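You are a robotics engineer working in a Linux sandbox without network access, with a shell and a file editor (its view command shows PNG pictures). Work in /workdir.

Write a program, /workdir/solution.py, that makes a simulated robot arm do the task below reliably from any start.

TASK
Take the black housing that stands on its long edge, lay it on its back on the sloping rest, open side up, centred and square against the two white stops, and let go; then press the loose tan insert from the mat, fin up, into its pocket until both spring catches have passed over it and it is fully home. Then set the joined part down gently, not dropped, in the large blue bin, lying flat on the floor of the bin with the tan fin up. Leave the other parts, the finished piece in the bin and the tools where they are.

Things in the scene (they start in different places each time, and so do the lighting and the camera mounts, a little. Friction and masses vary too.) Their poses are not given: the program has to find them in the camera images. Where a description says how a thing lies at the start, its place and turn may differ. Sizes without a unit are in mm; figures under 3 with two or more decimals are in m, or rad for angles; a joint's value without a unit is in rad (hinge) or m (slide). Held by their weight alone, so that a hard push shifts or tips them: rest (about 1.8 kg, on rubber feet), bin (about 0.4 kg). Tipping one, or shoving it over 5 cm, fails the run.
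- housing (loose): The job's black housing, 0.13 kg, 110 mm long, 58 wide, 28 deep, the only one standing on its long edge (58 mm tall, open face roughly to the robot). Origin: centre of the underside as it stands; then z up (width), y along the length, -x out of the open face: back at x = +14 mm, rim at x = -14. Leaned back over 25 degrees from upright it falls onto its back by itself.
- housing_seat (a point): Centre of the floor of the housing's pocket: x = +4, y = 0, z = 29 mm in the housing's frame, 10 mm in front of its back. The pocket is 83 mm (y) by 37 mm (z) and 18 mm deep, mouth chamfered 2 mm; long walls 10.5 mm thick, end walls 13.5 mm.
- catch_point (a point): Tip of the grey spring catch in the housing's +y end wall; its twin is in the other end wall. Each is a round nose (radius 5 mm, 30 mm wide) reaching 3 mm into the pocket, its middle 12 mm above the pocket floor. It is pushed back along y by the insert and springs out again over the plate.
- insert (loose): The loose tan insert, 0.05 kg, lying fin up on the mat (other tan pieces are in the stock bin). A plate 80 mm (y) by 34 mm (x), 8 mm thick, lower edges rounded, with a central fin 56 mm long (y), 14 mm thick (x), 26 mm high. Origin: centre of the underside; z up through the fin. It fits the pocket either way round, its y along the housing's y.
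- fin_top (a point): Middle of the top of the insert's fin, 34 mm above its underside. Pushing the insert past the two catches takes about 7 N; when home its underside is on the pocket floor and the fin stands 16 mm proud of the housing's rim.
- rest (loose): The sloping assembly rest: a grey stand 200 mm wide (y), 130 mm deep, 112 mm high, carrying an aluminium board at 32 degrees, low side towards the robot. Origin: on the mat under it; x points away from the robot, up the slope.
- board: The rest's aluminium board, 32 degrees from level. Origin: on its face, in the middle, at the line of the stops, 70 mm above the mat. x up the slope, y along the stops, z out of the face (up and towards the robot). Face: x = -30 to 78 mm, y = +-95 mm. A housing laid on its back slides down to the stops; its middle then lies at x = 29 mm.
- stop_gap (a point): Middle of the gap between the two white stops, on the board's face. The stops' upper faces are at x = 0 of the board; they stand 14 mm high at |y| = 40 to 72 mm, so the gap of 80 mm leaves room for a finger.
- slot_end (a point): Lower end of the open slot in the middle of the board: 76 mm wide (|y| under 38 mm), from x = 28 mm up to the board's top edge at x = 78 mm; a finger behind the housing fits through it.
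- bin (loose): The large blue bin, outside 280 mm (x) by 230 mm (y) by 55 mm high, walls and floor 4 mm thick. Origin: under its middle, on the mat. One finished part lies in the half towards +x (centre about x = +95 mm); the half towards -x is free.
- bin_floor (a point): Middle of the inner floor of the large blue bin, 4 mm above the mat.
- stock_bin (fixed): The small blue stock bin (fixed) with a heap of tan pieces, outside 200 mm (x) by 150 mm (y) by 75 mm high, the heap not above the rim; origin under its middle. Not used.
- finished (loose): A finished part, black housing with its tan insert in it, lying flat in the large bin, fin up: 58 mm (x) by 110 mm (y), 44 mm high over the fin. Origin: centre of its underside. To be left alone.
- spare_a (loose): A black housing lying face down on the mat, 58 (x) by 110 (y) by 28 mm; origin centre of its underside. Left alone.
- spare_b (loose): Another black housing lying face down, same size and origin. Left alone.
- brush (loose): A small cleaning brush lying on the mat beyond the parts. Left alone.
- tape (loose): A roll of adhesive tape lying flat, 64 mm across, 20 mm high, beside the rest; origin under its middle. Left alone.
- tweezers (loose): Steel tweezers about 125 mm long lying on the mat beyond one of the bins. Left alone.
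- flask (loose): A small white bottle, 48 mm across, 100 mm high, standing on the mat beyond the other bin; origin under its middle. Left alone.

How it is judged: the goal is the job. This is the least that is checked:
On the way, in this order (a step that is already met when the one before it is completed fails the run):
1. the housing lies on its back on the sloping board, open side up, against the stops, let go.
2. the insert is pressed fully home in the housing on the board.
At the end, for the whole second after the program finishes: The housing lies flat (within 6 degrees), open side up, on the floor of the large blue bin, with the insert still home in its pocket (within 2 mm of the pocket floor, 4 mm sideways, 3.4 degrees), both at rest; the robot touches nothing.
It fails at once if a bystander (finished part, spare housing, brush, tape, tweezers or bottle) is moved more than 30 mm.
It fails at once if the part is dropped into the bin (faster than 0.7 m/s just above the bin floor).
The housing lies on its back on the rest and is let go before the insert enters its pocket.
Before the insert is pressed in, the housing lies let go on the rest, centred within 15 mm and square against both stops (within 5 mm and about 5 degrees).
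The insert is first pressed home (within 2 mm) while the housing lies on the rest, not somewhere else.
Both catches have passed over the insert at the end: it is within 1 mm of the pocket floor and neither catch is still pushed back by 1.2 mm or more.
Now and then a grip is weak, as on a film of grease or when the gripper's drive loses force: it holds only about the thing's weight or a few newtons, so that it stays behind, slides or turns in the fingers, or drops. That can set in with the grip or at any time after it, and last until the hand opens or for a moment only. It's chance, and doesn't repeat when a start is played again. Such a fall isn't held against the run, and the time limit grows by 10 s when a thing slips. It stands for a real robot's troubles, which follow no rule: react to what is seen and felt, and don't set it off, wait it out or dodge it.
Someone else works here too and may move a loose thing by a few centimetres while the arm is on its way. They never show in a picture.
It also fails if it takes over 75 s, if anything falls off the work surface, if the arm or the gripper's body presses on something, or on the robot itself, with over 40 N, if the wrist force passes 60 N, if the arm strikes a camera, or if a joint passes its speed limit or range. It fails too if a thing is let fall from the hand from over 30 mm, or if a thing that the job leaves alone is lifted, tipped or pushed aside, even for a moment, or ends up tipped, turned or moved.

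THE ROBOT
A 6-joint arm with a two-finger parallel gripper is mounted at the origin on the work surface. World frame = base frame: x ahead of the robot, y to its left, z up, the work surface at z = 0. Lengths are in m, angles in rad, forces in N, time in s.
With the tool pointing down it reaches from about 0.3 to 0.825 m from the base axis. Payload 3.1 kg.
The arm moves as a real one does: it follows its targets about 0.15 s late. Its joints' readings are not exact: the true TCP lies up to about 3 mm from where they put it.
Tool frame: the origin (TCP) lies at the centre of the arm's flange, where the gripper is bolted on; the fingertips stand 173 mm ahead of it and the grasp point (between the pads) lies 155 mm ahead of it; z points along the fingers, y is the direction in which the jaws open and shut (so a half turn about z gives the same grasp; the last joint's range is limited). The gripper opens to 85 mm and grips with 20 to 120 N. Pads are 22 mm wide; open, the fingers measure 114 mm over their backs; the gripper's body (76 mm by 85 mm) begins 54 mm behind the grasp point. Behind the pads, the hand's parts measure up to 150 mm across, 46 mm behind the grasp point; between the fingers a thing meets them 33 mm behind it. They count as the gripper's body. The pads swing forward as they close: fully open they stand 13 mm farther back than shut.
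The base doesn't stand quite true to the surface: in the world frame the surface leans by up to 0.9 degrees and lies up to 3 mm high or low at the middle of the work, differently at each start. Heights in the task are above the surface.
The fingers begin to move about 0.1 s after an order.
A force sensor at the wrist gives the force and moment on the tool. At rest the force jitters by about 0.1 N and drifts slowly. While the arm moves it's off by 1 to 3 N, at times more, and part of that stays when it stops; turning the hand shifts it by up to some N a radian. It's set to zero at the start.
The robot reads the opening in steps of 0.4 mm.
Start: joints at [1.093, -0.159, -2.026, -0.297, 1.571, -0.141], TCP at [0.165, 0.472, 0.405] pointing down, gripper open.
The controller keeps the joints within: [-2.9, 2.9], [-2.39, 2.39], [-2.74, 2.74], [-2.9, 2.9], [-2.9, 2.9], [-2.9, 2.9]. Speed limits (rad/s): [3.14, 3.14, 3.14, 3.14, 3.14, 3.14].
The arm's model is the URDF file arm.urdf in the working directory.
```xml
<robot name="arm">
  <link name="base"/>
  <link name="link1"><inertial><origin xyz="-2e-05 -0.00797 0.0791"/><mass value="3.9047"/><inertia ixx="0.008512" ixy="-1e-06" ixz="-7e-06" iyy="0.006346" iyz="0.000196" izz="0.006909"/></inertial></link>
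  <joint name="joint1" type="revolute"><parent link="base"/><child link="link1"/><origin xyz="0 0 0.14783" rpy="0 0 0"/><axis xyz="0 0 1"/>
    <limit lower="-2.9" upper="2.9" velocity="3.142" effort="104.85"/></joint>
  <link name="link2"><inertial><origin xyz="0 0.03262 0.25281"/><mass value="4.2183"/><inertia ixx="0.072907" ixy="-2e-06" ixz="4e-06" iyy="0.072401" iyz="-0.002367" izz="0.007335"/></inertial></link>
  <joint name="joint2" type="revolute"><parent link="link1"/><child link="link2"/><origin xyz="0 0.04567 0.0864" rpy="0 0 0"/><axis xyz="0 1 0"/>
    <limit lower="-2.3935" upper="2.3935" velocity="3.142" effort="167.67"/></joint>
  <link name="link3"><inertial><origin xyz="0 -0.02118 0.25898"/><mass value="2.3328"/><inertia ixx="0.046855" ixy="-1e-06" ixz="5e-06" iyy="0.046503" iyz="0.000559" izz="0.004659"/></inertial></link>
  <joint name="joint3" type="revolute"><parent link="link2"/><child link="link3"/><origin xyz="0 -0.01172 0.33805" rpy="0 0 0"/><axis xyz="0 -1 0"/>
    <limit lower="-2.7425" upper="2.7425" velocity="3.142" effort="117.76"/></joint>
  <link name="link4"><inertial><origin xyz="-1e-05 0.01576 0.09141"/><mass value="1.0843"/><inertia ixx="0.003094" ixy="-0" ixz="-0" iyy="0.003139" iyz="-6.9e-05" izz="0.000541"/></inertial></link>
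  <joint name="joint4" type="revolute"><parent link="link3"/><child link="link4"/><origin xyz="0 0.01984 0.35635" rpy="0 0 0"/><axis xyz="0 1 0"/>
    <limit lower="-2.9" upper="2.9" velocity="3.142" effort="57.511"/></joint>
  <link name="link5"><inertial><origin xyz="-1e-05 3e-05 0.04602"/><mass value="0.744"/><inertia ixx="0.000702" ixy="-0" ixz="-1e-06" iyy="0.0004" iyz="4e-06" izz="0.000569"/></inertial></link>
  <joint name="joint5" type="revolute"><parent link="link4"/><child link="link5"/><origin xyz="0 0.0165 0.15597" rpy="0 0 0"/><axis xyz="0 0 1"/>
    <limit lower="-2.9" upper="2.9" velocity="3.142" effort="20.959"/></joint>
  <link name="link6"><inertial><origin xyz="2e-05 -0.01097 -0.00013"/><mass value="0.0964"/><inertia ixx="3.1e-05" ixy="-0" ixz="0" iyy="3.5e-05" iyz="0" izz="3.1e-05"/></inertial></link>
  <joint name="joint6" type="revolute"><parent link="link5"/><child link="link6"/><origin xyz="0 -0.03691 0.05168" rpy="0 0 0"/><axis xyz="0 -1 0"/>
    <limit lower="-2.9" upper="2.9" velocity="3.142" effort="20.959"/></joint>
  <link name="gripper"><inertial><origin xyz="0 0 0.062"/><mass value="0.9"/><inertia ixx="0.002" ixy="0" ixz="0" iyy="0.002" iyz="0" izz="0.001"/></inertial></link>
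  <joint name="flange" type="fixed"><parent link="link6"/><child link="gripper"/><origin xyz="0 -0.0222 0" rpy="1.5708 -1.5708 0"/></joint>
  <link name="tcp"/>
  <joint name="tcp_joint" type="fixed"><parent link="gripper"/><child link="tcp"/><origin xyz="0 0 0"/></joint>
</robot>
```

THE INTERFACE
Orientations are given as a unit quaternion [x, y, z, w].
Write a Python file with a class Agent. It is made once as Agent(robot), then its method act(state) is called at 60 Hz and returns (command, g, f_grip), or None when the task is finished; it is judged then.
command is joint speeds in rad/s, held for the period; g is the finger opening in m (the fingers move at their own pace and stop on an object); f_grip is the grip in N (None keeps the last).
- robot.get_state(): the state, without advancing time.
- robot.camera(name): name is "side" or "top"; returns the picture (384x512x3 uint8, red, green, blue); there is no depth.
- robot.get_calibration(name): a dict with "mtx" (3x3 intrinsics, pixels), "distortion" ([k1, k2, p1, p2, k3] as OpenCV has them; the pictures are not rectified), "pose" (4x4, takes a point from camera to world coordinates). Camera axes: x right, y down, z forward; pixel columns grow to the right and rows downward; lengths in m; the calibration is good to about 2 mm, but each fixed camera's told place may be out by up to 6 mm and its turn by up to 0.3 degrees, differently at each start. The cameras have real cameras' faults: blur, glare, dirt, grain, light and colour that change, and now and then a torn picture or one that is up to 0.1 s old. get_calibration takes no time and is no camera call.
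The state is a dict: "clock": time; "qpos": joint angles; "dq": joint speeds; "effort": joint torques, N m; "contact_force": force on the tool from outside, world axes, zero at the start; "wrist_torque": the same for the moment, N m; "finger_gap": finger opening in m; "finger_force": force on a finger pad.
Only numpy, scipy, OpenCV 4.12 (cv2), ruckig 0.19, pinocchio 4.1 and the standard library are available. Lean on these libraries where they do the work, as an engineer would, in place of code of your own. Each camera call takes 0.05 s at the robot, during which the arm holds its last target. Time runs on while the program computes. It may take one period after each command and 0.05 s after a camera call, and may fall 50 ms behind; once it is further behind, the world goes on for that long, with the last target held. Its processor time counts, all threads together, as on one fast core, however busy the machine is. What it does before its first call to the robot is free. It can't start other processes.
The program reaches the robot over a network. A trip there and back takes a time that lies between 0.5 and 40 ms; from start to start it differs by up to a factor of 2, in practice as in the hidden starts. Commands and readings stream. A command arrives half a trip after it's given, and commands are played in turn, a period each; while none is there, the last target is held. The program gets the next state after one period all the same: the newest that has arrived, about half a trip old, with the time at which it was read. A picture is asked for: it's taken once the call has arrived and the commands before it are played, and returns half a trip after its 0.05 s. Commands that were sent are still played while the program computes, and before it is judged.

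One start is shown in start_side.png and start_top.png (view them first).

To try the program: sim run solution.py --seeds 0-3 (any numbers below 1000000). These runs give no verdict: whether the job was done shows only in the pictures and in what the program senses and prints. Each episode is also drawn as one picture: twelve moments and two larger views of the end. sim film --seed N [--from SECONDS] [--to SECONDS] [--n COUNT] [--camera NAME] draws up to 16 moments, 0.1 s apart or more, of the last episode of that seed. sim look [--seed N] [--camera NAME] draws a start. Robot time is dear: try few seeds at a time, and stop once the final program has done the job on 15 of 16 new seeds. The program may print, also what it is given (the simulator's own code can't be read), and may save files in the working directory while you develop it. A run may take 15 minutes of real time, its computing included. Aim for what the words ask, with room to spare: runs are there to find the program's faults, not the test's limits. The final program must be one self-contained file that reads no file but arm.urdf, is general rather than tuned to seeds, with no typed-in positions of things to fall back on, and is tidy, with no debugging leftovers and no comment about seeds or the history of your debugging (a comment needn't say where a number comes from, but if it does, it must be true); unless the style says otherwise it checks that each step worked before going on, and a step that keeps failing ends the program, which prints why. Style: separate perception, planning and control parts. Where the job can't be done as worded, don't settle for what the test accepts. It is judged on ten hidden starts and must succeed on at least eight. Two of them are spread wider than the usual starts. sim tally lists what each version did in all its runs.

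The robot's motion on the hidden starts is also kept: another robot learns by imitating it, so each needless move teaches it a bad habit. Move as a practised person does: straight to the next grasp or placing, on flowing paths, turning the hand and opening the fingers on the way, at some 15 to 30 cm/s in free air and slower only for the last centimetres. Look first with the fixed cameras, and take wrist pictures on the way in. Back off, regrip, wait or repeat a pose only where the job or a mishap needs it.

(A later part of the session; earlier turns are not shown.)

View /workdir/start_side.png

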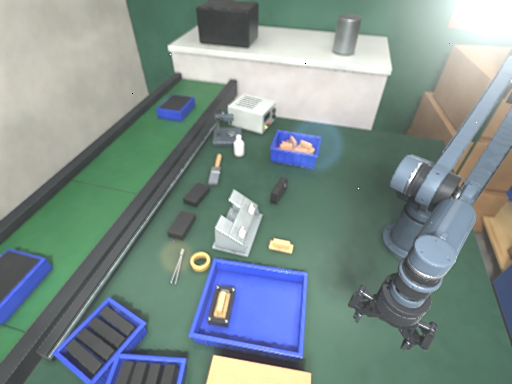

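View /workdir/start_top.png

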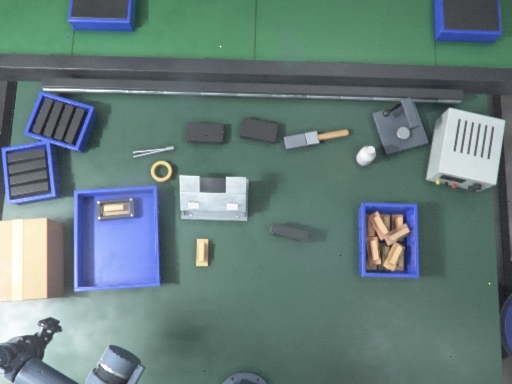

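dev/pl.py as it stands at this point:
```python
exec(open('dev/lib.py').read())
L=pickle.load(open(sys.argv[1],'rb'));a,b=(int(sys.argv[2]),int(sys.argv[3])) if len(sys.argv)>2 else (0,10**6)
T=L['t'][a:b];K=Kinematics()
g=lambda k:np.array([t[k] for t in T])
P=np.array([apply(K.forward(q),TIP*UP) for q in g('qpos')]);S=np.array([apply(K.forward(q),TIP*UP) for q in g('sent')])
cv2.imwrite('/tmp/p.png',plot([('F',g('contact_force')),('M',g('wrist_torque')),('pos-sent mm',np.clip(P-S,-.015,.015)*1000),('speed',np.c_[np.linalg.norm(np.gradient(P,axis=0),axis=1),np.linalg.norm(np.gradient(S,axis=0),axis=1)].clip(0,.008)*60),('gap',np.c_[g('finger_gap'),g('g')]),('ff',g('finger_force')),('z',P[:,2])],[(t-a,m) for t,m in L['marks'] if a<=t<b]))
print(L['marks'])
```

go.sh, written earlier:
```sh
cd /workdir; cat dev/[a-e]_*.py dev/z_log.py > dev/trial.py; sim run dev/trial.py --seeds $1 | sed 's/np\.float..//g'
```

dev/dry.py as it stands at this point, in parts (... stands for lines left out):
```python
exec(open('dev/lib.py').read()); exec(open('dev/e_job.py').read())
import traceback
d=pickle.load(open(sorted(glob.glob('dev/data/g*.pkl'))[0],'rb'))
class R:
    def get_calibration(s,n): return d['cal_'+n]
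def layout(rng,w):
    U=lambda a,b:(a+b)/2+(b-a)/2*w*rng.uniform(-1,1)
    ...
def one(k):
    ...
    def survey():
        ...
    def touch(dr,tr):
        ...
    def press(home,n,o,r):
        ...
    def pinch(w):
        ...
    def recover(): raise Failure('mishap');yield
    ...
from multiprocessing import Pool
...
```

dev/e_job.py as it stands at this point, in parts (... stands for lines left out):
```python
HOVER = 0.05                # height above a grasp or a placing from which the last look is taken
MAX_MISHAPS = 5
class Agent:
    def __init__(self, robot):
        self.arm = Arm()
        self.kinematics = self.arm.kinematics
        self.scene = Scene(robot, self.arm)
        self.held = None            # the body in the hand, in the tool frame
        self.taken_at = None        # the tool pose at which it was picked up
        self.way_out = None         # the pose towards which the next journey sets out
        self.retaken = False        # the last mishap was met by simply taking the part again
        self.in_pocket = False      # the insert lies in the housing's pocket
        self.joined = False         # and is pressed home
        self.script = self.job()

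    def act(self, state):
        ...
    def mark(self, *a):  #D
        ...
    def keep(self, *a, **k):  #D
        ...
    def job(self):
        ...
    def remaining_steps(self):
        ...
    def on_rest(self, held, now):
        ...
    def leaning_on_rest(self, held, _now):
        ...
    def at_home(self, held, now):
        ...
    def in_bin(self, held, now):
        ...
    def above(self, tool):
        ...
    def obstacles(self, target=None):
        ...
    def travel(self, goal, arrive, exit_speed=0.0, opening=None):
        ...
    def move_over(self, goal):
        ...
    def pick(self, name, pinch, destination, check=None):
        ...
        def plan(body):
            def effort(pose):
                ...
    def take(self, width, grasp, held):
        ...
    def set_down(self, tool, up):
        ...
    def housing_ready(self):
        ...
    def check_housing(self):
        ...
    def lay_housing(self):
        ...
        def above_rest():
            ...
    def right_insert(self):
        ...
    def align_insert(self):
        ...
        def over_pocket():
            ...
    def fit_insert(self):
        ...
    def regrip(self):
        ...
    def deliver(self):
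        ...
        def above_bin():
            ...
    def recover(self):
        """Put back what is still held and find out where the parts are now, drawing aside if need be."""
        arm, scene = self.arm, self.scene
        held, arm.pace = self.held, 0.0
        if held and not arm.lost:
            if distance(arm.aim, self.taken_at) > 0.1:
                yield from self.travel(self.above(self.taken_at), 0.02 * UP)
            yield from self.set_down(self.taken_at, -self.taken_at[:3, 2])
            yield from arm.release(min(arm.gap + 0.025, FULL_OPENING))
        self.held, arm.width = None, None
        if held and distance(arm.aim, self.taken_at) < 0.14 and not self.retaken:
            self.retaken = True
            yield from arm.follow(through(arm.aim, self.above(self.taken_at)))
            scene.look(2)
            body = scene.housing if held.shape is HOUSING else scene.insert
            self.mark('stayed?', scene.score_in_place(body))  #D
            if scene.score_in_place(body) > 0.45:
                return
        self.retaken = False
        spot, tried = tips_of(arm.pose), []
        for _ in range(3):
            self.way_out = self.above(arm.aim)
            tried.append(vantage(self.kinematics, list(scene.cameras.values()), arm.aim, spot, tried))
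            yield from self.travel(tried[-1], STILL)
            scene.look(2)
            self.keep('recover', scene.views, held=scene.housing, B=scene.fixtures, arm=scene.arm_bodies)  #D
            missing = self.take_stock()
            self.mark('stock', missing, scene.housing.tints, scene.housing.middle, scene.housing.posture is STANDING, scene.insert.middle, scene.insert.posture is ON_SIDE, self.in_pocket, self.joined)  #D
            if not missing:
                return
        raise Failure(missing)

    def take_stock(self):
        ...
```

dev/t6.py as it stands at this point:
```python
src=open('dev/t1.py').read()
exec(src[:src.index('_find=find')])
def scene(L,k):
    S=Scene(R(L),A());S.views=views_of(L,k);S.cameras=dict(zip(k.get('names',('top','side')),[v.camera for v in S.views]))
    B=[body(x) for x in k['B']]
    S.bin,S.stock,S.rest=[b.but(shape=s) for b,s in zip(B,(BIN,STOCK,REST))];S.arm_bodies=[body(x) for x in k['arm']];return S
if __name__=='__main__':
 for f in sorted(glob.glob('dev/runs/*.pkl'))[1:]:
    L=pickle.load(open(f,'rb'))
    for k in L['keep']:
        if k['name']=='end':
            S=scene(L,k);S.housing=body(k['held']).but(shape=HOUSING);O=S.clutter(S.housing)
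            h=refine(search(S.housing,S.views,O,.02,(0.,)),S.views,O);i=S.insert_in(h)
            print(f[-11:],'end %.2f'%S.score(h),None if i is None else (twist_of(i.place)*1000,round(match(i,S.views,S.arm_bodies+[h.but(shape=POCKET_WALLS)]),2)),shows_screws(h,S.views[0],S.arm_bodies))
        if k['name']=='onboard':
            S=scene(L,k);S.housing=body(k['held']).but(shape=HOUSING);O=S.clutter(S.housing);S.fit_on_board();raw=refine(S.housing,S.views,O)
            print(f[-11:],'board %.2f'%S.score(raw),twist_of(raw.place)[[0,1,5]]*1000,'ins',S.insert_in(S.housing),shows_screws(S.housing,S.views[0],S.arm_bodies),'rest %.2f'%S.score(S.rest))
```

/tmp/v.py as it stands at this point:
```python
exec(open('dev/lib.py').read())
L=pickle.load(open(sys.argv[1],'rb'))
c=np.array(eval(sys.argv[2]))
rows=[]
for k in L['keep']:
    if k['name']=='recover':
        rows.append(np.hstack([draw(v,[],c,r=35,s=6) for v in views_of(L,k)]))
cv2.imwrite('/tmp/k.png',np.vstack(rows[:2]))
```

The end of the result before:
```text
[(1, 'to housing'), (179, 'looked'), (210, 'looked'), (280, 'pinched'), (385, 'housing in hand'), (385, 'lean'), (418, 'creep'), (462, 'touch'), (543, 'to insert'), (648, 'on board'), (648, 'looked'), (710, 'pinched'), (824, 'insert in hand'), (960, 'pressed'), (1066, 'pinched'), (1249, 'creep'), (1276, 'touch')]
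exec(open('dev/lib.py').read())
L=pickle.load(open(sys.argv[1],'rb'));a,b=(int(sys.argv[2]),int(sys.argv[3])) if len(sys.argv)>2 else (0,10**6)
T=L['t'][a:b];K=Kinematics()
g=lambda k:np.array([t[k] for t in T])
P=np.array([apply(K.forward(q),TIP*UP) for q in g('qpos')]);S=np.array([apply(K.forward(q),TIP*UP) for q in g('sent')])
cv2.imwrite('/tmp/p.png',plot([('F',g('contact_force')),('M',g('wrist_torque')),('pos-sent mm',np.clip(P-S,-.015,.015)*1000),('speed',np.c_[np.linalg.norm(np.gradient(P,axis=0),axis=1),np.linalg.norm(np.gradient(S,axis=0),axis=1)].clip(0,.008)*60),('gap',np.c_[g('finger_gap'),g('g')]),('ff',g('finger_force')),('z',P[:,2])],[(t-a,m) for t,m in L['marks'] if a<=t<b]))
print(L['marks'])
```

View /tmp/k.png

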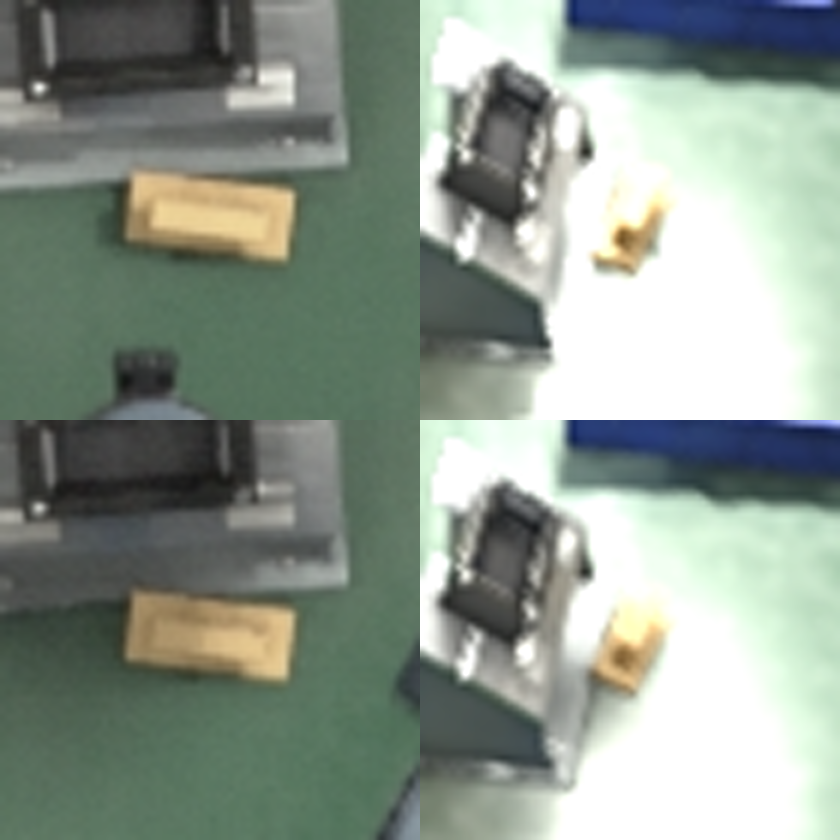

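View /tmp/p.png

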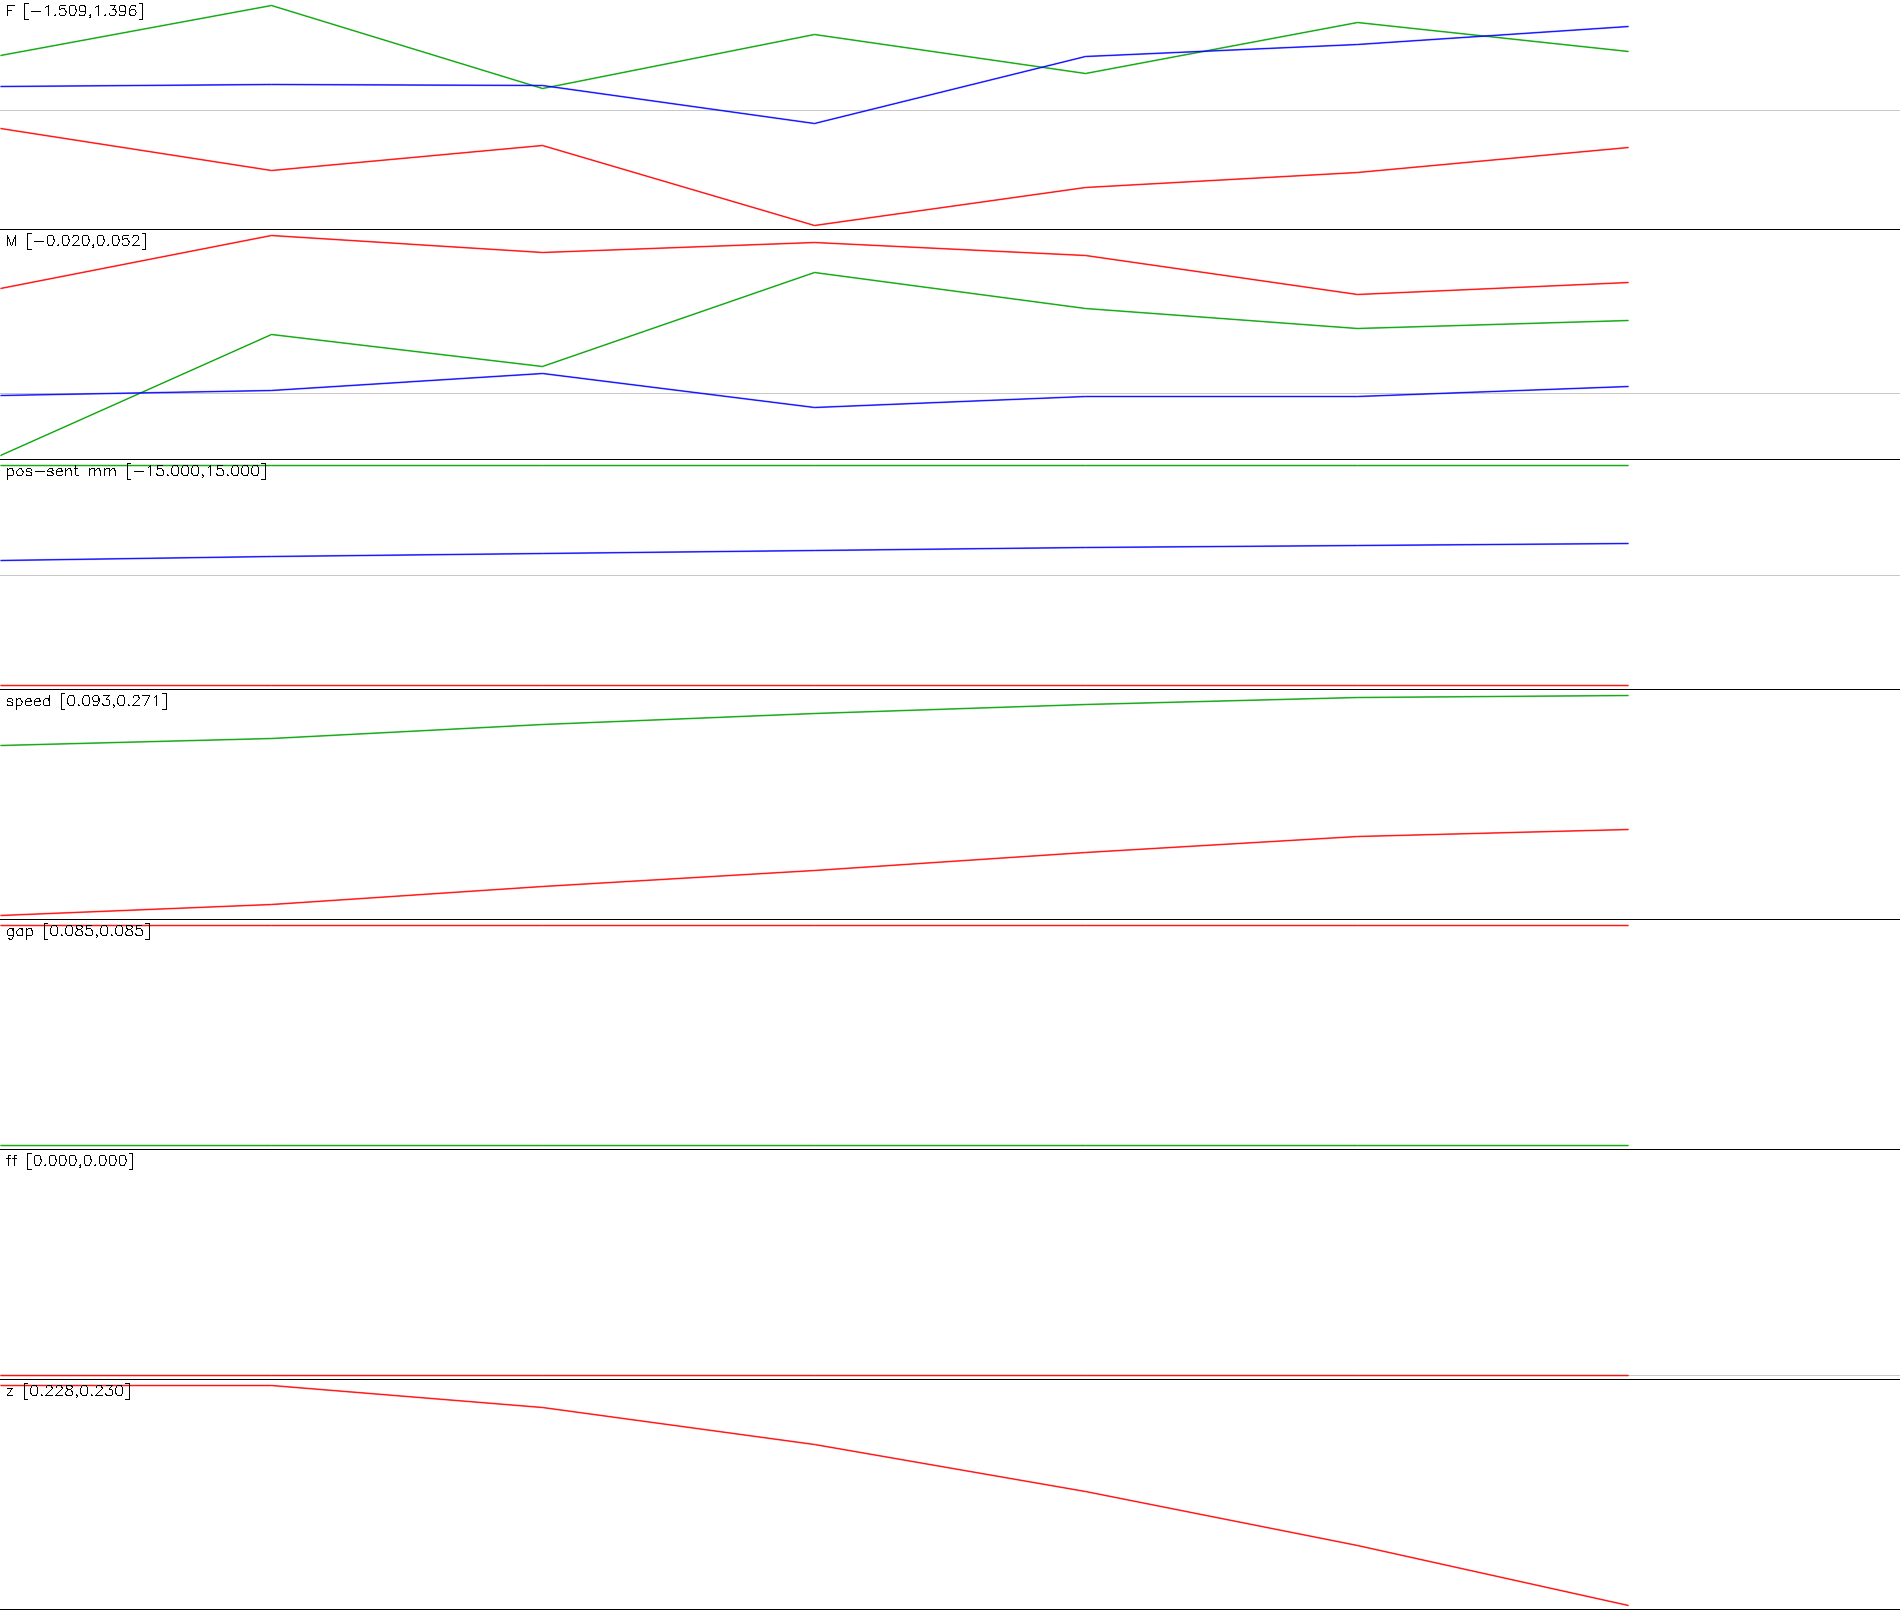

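```bash
cd /workdir; python dev/pl.py dev/runs/r2234990.pkl 1200 1330 >/dev/null; python - <<'E'
import cv2
im=cv2.imread('/tmp/p.png');cv2.imwrite('/tmp/p.png',cv2.resize(im,None,fx=.6,fy=.6,interpolation=cv2.INTER_AREA))
E
sim tally | tail -7
```

View /tmp/p.png

```text
version 8, dev/trial.py: 1 runs, on seeds 30; peak wrist force 4 N, highest fall 60 mm, largest shift of a thing to be left alone 0 mm
version 9, dev/trial.py: 1 runs, on seeds 30; peak wrist force 9 N, highest fall 60 mm, largest shift of a thing to be left alone 0 mm
version 10, dev/trial.py: 1 runs, on seeds 31; peak wrist force 19 N, highest fall 56 mm, largest shift of a thing to be left alone 0 mm
version 11, dev/trial.py: 1 runs, on seeds 32; peak wrist force 23 N, highest fall 61 mm, largest shift of a thing to be left alone 0 mm
version 12, dev/trial.py: 1 runs, on seeds 30; peak wrist force 34 N, highest fall 45 mm, largest shift of a thing to be left alone 0 mm
version 13, dev/trial.py: 1 runs, on seeds 33; peak wrist force 19 N, highest fall 1 mm, largest shift of a thing to be left alone 0 mm
The program as it stands hasn't run.
```

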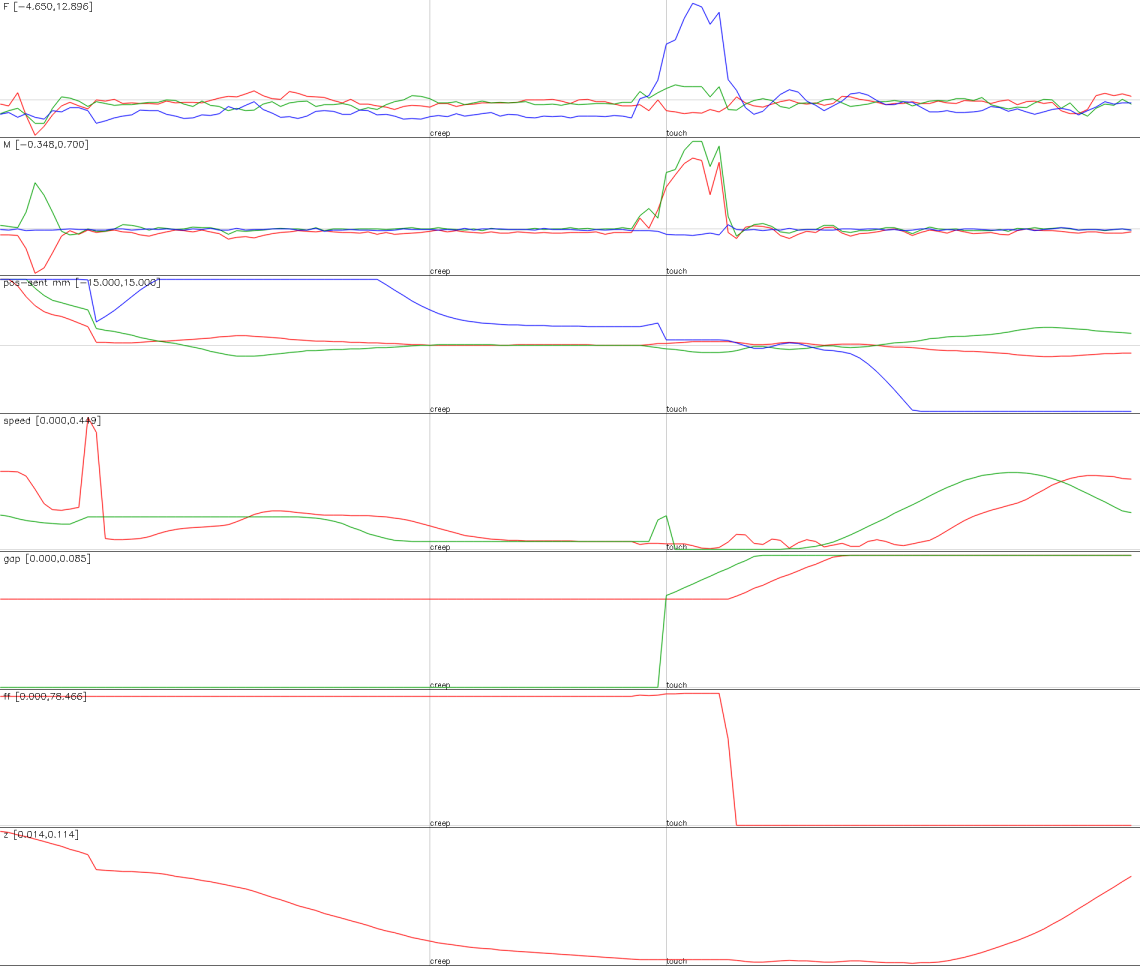

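```bash
cd /workdir; cat > dev/y_side.py <<'E'


_lay=Agent.lay_housing
def lay(s):
    yield from _lay(s)
    arm,sc=s.arm,s.scene;b=sc.insert;opts=[]
    for h,f in itertools.product((FLAT,HALF_TURN),repeat=2):
        g=b.pose@h@frame(0,0,0.024,pitch=-38*DEG)@f@frame(z=tip_length(.056))@DOWN
        p=b.pose@h@frame(-0.012,0,0.018,pitch=80*DEG)@inv(b.pose@h)@g
        P=np.array([g,p,g@frame(z=-.05),p@frame(z=-.05)])
        if all(map(s.kinematics.comfortable,P)): opts.append((min(.02,clearance(P,skin(hand_shape(.076)),s.obstacles(b)).min())*100-turn_needed(arm.aim,g)*.1,g,p))
    c,g,p=max(opts,key=lambda o:o[0]);print('side',c)
    yield from s.travel(s.above(g),.03*UP,APPROACH,.076)
    yield from s.take(.056,g,in_hand(b,g))
    yield from s.travel(shifted(p,.05*UP),.01*UP,APPROACH)
    yield from s.set_down(p,UP)
    yield from arm.release(.076)
    raise Mishap('TEST insert laid on its side')
Agent.lay_housing=lay
E
cat dev/[a-e]_*.py dev/z_log.py dev/y_side.py > dev/trial.py; sim run dev/trial.py --seeds 31 | sed 's/np\.float..//g'
```

```text
seed 31: ran (39.0 s, 1.45 s of it while the program computed)
  peaks (forces smoothed over 0.04 s; joint_speed as a share of its limit): {'wrist_N': 19.27, 'joint_speed': 0.52}; upsets: ['housing was moved 18 mm at 2.9 s']
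  printed:
    0.61 to housing
    3.59 looked 1 0.51 [0.0002 0.0206 0.0001]
    4.12 looked 1 0.62 [0. 0. 0.]
    5.38 pinched 0.026424 [0.2452 0.274  0.6439]
    7.37 housing in hand False [ 2.5348  1.9912 -1.5316 -0.3446  0.1289  3.5476]
    7.37 lean 42
    8.03 creep
    8.60 touch [-0.1928  0.0041  2.2623]
    side 1.9232981291625912
    12.50 pinched 0.053582 [ 0.6169 -0.4379  1.8069]
    14.50 creep
    15.32 touch [ 0.0203  0.0613 -2.7993]
    At 15.6 s: TEST insert laid on its side.
    17.28 stock None ('dark',) [ 0.6366 -0.0758  0.0994] False [0.4873 0.0953 0.0144] True False False
    20.88 pinched 0.053215 [0.5202 1.8312 0.841 ]
    22.64 creep
    23.31 touch [-0.1245  0.5509  1.513 ]
    23.54 to insert
    24.93 on board [29.      5.8655] 0.51
    24.93 looked 2 0.70 [0. 0. 0.]
    26.07 pinched 0.011744 [ 0.2107 -0.5142  0.4045]
    28.02 insert in hand [-0.057   0.4415  0.2368 -0.054  -0.2912  5.6126] [29.    -1.687]
    30.69 pressed ((1.7), (13.8), array([  3.4507, -12.4953,   0.    ])) [2.4643 0.0858 1.702 ]
    32.48 pinched 0.056518 [-0.227  -0.3859  0.4537]
    35.62 creep
    36.38 touch [ 0.1594  0.0529 -0.6434]
    dev/runs/r2236543.pkl
seed 31 drawn, picture: /workdir/pics/film_48_31.png
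1 run
```

```bash
cd /workdir; cat > dev/y_weak.py <<'E'


_act=Agent.act
def act(s,state):
    n=sum(m[1]=='pinched' for m in s.log['marks'])
    if n in (1,3,5) and s.held and distance(s.arm.pose,s.taken_at)>0.008: s.fake=n
    if getattr(s,'fake',0)==n: state=dict(state,finger_force=3.0)
    return _act(s,state)
Agent.act=act
E
cat dev/[a-e]_*.py dev/z_log.py dev/y_weak.py > dev/trial.py; sim run dev/trial.py --seeds 34 | sed 's/np\.float..//g'; sim tally | tail -3
```

```text
seed 34: ran (45.91 s, 2.18 s of it while the program computed)
  peaks (forces smoothed over 0.04 s; joint_speed as a share of its limit): {'wrist_N': 14.99, 'joint_speed': 0.45}
  printed:
    0.68 to housing
    2.73 looked 1 0.54 [0. 0. 0.]
    3.81 pinched 0.026424 [ 0.5132 -0.9807  0.4739]
    At 4.5 s: the grip went weak.
    5.35 creep
    6.03 touch [0.0976 0.0287 0.4883]
    6.95 stayed? 0.575376941311744
    6.95 to housing
    7.18 looked 1 0.55 [0. 0. 0.]
    8.40 pinched 0.026424 [0.1914 0.5506 0.9241]
    10.27 housing in hand False [ 5.3713  7.0737  0.4002  0.0607  1.5916 -7.8075]
    10.27 lean 44
    11.01 creep
    11.79 touch [ 0.4206 -0.8747 -1.0832]
    12.51 to insert
    14.46 on board [29.      1.3552] 0.57
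    14.46 looked 2 0.71 [0. 0. 0.]
    15.62 pinched 0.011744 [ 0.167  -0.0208  0.5499]
    At 16.2 s: the grip went weak.
    16.97 creep
    17.65 touch [ 0.0506 -0.0756  0.5305]
    19.53 stock None ('dark',) [0.5878 0.0046 0.0982] False [ 0.3874 -0.1928  0.0149] False False False
    19.53 to insert
    21.79 on board [29.      1.4047] 0.57
    21.79 looked 2 0.70 [0. 0. 0.]
    22.95 pinched 0.011744 [0.4549 0.6913 0.2993]
    At 23.4 s: the grip went weak.
    At 23.4 s: the part slipped out of the fingers.
    23.93 stayed? 0.707535136829723
    23.93 to insert
    24.45 on board [29.      1.3489] 0.57
    24.45 looked 2 0.69 [0. 0. 0.]
    25.74 pinched 0.011744 [ 0.3318 -0.6039  0.9579]
    At 26.4 s: the grip went weak.
    27.09 creep
    27.77 touch [ 0.2115 -0.1741  0.9355]
    29.54 stock None ('dark',) [0.5878 0.0046 0.0982] False [ 0.3885 -0.197   0.0149] False False False
    29.54 to insert
    31.82 on board [29.      1.3414] 0.57
    31.82 looked 2 0.70 [0. 0. 0.]
    33.03 pinched 0.011744 [0.5051 0.2216 0.5696]
    35.20 insert in hand [-2.6049  0.627   2.4679  0.419   1.0931  5.955 ] [29.      1.3914]
    37.98 pressed ((-3.8), (13.9), array([-13.0847,  -3.5569,  -0.    ])) [ 1.6229  0.1421 -3.7712]
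    39.77 pinched 0.056151 [-0.2476 -0.2658  0.4271]
    42.62 creep
    43.34 touch [-0.02    0.3177  0.0218]
    dev/runs/r2238121.pkl
seed 34 drawn, picture: /workdir/pics/film_49_34.png
1 run
version 14, dev/trial.py: 1 runs, on seeds 31; peak wrist force 19 N, highest fall 1 mm, largest shift of a thing to be left alone 0 mm
version 15, dev/trial.py: 1 runs, on seeds 34; peak wrist force 15 N, highest fall 1 mm, largest shift of a thing to be left alone 0 mm
The program as it stands hasn't run.
```

```bash
cd /workdir; python - <<'E'
p='dev/e_job.py';s=open(p).read()
s=s.replace("        self.retaken = False        # the last mishap was met by simply taking the part again\n","        self.retaken = None         # the shape of the part that was simply taken again after the last mishap\n")
s=s.replace("and not self.retaken:\n            self.retaken = True","and self.retaken is not held.shape:\n            self.retaken = held.shape").replace("        self.retaken = False\n        spot","        self.retaken = None\n        spot")
open(p,'w').write(s)
E
cat > dev/build.sh <<'E'
cd /workdir; cat dev/[a-e]_*.py | grep -v '#D$' > solution.py
E
bash dev/build.sh; python - <<'E'
import re,ast
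s=open('/workdir/solution.py').read();t=ast.parse(s)
names=set()
for n in ast.walk(t):
    if isinstance(n,(ast.FunctionDef,ast.ClassDef)): names.add(n.name)
    if isinstance(n,ast.Name) and isinstance(n.ctx,ast.Store): names.add(n.id)
    if isinstance(n,ast.Attribute) and isinstance(n.ctx,ast.Store): names.add(n.attr)
    if isinstance(n,ast.alias): names.add(n.asname or n.name)
    if isinstance(n,ast.arg): names.add(n.arg)
print([n for n in names if len(re.findall(r'\b'+n+r'\b',s))<2])
for f in ast.walk(t):
    if isinstance(f,ast.FunctionDef):
        st={n.id for n in ast.walk(f) if isinstance(n,ast.Name) and isinstance(n.ctx,ast.Store)}|{a.arg for a in f.args.args}
        ld={n.id for n in ast.walk(f) if isinstance(n,ast.Name) and isinstance(n.ctx,ast.Load)}
        u=st-ld-{'_','self'}
        if u: print(f.name,u)
for i,l in enumerate(s.split('\n'),1):
    if len(l)>120 or l!=l.rstrip(): print(i,len(l))
print(len(s.split('\n')), re.findall(r'seed|debug|mark\(|keep\(',s))
E
sed -n '/^class Agent/,/def remaining/p' solution.py
```

```text
['current_position', 'max_velocity', 'current_velocity', 'act', 'target_position', 'control_interface', 'Agent', '_now']
leaning_on_rest {'_now'}
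1596 []
class Agent:
    def __init__(self, robot):
        self.arm = Arm()
        self.kinematics = self.arm.kinematics
        self.scene = Scene(robot, self.arm)
        self.held = None            # the body in the hand, in the tool frame
        self.taken_at = None        # the tool pose at which it was picked up
        self.way_out = None         # the pose towards which the next journey sets out
        self.retaken = None         # the shape of the part that was simply taken again after the last mishap
        self.in_pocket = False      # the insert lies in the housing's pocket
        self.joined = False         # and is pressed home
        self.script = self.job()

    def act(self, state):
        self.arm.sense(state)
        try:
            next(self.script)
        except StopIteration:
            return None
        except Failure as reason:
            print(f"Giving up: {reason}.")
            return None
        return self.arm.command()

    def job(self):
        for _ in range(4):
            missing = self.scene.survey()
            if not missing:
                break
            yield from self.arm.wait(0.5)
        else:
            raise Failure(f"the {missing} cannot be found in the pictures")
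        yield
        for attempt in range(MAX_MISHAPS + 1):
            try:
                if attempt:
                    yield from self.recover()
                yield from self.remaining_steps()
                return
            except Mishap as mishap:
                print(f"At {self.arm.state['clock']:.1f} s: {mishap}.")
        raise Failure("a step keeps going wrong")

    def remaining_steps(self):
```

```bash
cd /workdir; python - <<'E'
p='dev/e_job.py';s=open(p).read()
s=s.replace("""                yield from self.remaining_steps()
                return
""","""                yield from self.remaining_steps()
                print("Done: the joined part lies in the bin.")
                return
""")
open(p,'w').write(s)
E
bash dev/build.sh; sim run solution.py --seeds 100-103
```

```text
seed 100: ran (23.4 s, 1.13 s of it while the program computed)
  peaks (forces smoothed over 0.04 s; joint_speed as a share of its limit): {'wrist_N': 15.32, 'joint_speed': 0.46}
  printed:
    Done: the joined part lies in the bin.
seed 101: ran (26.36 s, 0.99 s of it while the program computed)
  peaks (forces smoothed over 0.04 s; joint_speed as a share of its limit): {'wrist_N': 20.04, 'joint_speed': 0.5}
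  printed:
    Done: the joined part lies in the bin.
seed 102: ran (28.23 s, 2.35 s of it while the program computed)
  peaks (forces smoothed over 0.04 s; joint_speed as a share of its limit): {'wrist_N': 18.24, 'joint_speed': 0.45}; upsets: ['housing was moved 26 mm at 3.5 s']
  printed:
    At 24.4 s: the joined part is not seen lying in the bin.
    Done: the joined part lies in the bin.
seed 103: ran (25.8 s, 1.12 s of it while the program computed)
  peaks (forces smoothed over 0.04 s; joint_speed as a share of its limit): {'wrist_N': 15.37, 'joint_speed': 0.49}; upsets: ['housing was moved 18 mm at 3.5 s']
  printed:
    Done: the joined part lies in the bin.
seed 100 drawn, picture: /workdir/pics/film_53_100.png
seed 101 drawn, picture: /workdir/pics/film_53_101.png
seed 102 drawn, picture: /workdir/pics/film_53_102.png
seed 103 drawn, picture: /workdir/pics/film_53_103.png
4 run
```

View /workdir/pics/film_53_102.png

```bash
cd /workdir; cat > dev/ends.py <<'E'
import cv2,sys,numpy as np
ims=[cv2.imread(f)[675:,:600] for f in sys.argv[1:]]
for im,f in zip(ims,sys.argv[1:]): cv2.putText(im,f[-7:-4],(5,40),0,0.8,(0,255,255),2)
while len(ims)%2: ims.append(ims[0]*0)
cv2.imwrite('/tmp/e.png',cv2.resize(np.vstack([np.hstack(ims[i:i+2]) for i in range(0,len(ims),2)]),None,fx=1.5,fy=1.5,interpolation=cv2.INTER_CUBIC))
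E
python dev/ends.py pics/film_53_10*.png; sim tally | tail -2
```

View /tmp/e.png

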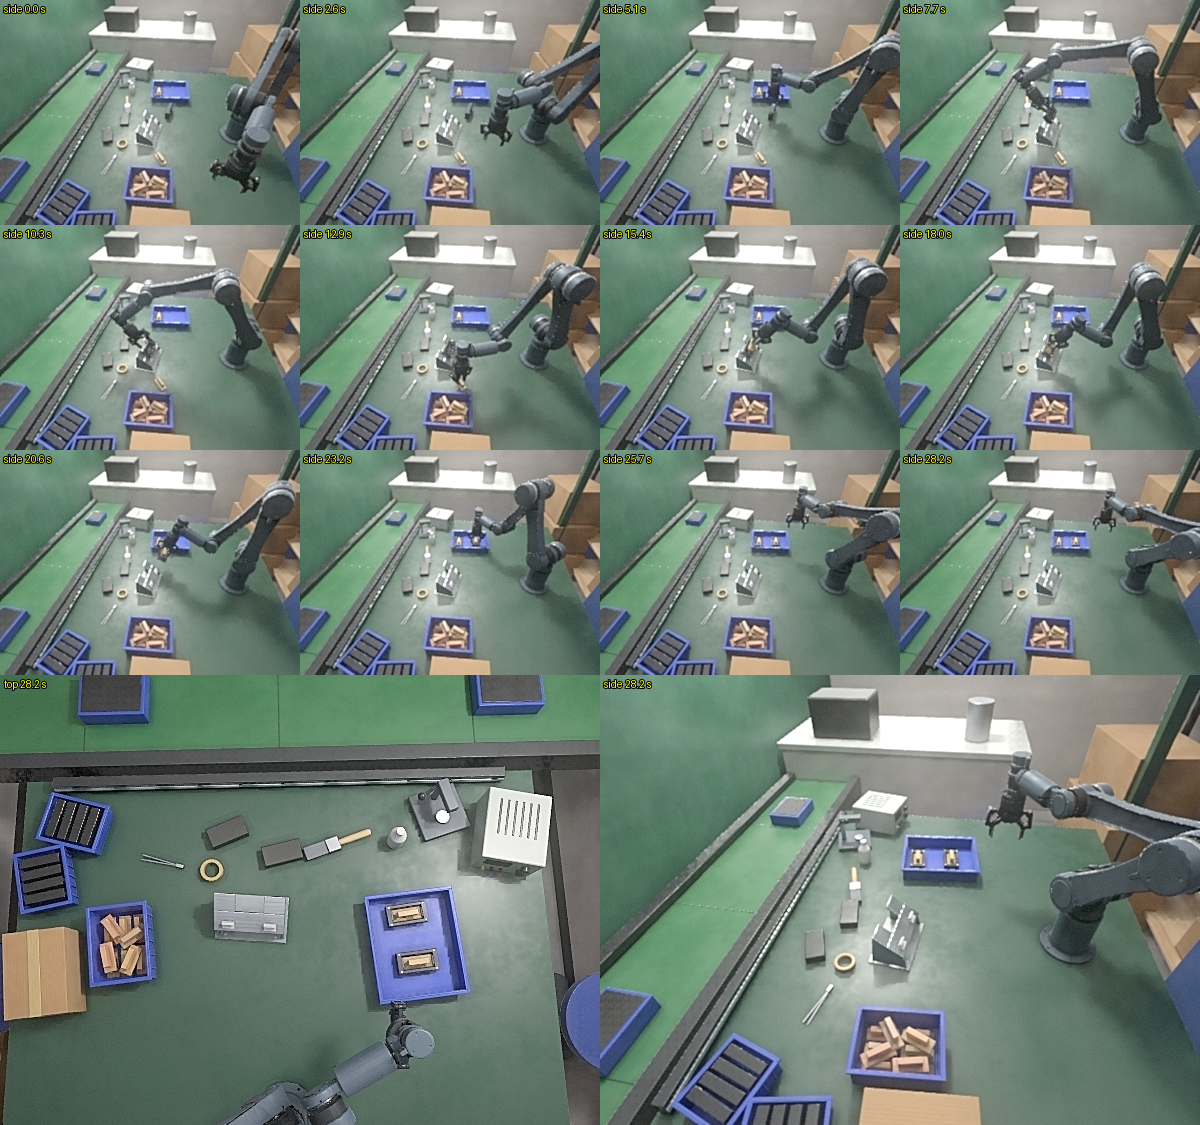

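```text
version 15, dev/trial.py: 1 runs, on seeds 34; peak wrist force 15 N, highest fall 1 mm, largest shift of a thing to be left alone 0 mm
version 16, solution.py as it stands: 4 runs, on seeds 100-103; peak wrist force 20 N, highest fall 1 mm, largest shift of a thing to be left alone 0 mm
```

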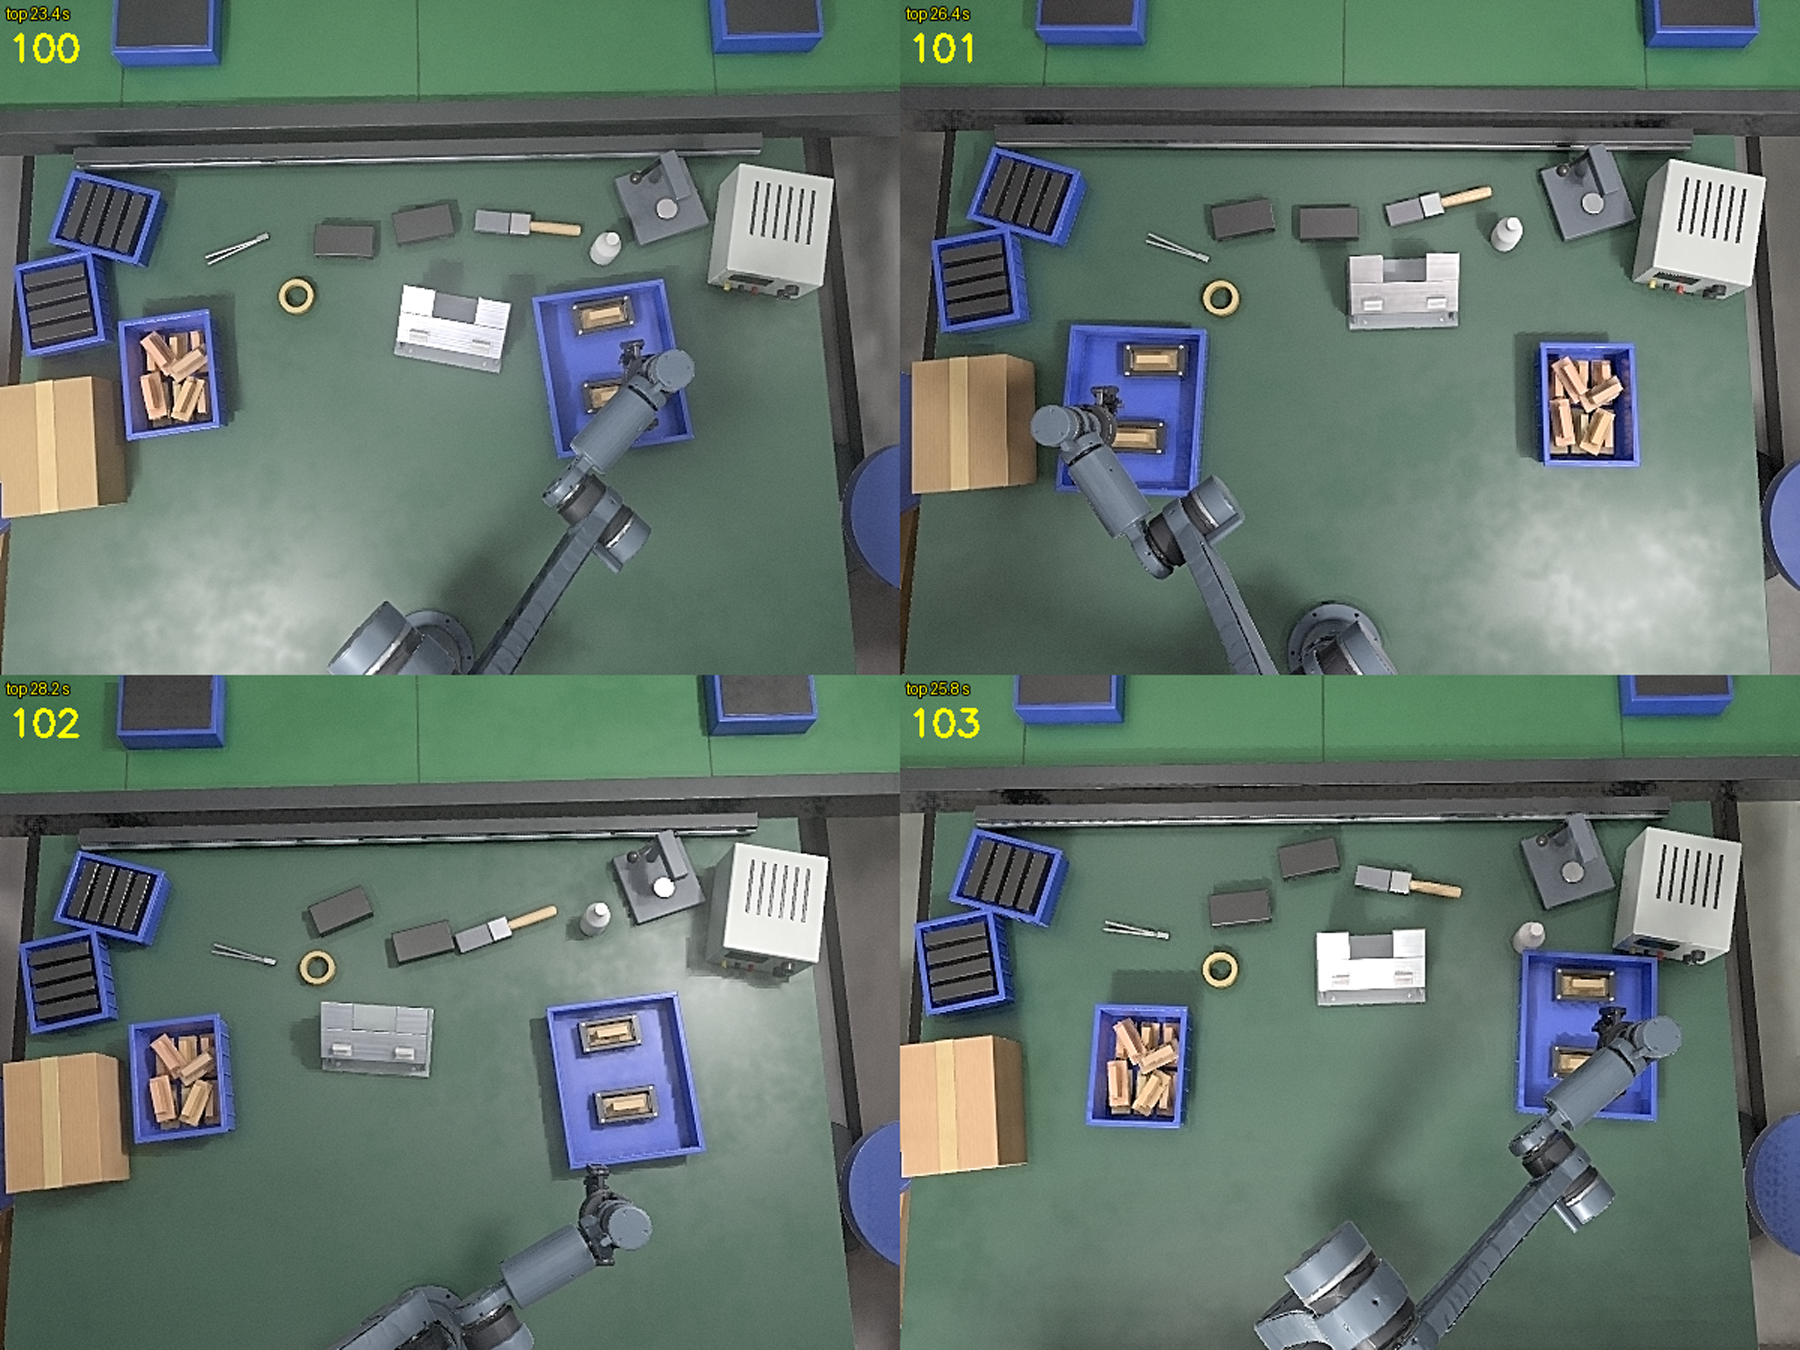

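```bash
cd /workdir; bash dev/go.sh 102 | tail -12; cat > /tmp/e.py <<'E'
src=open('dev/t6.py').read();exec(src[:src.index("if __name__")])
rows=[]
for f in sorted(glob.glob('dev/runs/*.pkl'))[1:]:
    L=pickle.load(open(f,'rb'))
    for k in L['keep']:
        if k['name']=='end':
            S=scene(L,k);S.housing=body(k['held']).but(shape=HOUSING);O=S.clutter(S.housing)
            h=refine(search(S.housing,S.views,O,.02,(0.,)),S.views,O);oo=S.arm_bodies+[h.but(shape=POCKET_WALLS)]
            tr=[refine(Body(INSERT,h.pose,frame(z=z)@SEATED,tints=TAN),S.views,oo,np.array([0.002, 0.003, 0.002, 0.03, 0.03, 0.05])) for z in (0,.013,.018)]
            b=max(tr,key=lambda b:match(b,S.views,oo))
            print(f[-11:],S.joined_in_bin(),'h %.2f'%S.score(h),twist_of(h.place)[:2]*1000,'sight',[round(in_sight(S.housing,[v.camera],O),2) for v in S.views],'ins',np.array([match(b,S.views,oo) for b in tr]),seems_tan(b,S.views,oo))
            last=np.hstack([draw(v,[h,b],h.middle,35,6,oo) for v in S.views])
cv2.imwrite('/tmp/k.png',last)
E
OMP_NUM_THREADS=1 python /tmp/e.py
```

View /tmp/k.png

```text
    12.57 pinched 0.011744 [0.099  0.0602 0.3192]
    14.45 insert in hand [ 0.2601 -3.8482 -3.4523  0.1673  2.0888 38.5367] [29.      4.6277]
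    17.12 pressed ((3.8), (13.3), array([-11.7649, -19.61  ,  -0.    ])) [ 2.7072 -0.5616  3.8269]
    18.87 pinched 0.056518 [-0.4707  0.6885  0.9857]
    21.99 creep
    22.71 touch [ 0.2238 -0.1658  0.215 ]
    At 23.8 s: the joined part is not seen lying in the bin.
    25.42 stock None ('unblue',) [ 0.3832 -0.3578  0.016 ] False [ 0.3849 -0.3592  0.0433] False True True
    Done: the joined part lies in the bin.
    dev/runs/r2239819.pkl
seed 102 drawn, picture: /workdir/pics/film_54_102.png
1 run
2212238.pkl True h 0.65 [-45.497  -0.93 ] sight [0.29, 1.0] ins [0.472 0.573 0.616] True
2212258.pkl True h 0.61 [-45.309  -5.778] sight [0.44, 0.96] ins [0.28  0.542 0.535] True
2217517.pkl True h 0.53 [-47.799  -2.41 ] sight [0.42, 1.0] ins [0.332 0.568 0.621] True
2223182.pkl True h 0.68 [-50.141  -5.841] sight [0.35, 1.0] ins [0.315 0.563 0.631] True
2223232.pkl True h 0.53 [-43.72    6.724] sight [0.48, 0.98] ins [0.648 0.444 0.512] True
2223295.pkl True h 0.55 [-49.766   1.01 ] sight [0.51, 0.96] ins [0.699 0.714 0.716] True
2223713.pkl True h 0.46 [-51.768   1.177] sight [0.49, 1.0] ins [0.427 0.566 0.546] True
2223980.pkl True h 0.55 [-52.551   6.446] sight [0.52, 1.0] ins [0.308 0.57  0.521] True
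2224012.pkl True h 0.62 [-45.027  -1.771] sight [0.31, 0.75] ins [0.569 0.559 0.597] True
2231455.pkl True h 0.56 [-45.9     2.399] sight [0.45, 0.98] ins [0.579 0.553 0.495] True
2232378.pkl True h 0.71 [-46.421  -1.083] sight [0.4, 1.0] ins [0.595 0.615 0.687] True
2234290.pkl True h 0.45 [-43.979  18.511] sight [0.33, 1.0] ins [-0.044  0.382  0.455] True
2234990.pkl True h 0.44 [-48.034 -20.225] sight [0.4, 1.0] ins [0.54  0.517 0.553] True
2236543.pkl True h 0.56 [-49.37    1.617] sight [0.45, 0.98] ins [0.597 0.558 0.502] True
2238121.pkl True h 0.42 [-54.392  11.268] sight [0.49, 0.98] ins [0.421 0.628 0.553] True
2239819.pkl False h 0.35 [-44.806 -16.568] sight [0.29, 1.0] ins [0.221 0.378 0.364] True
```

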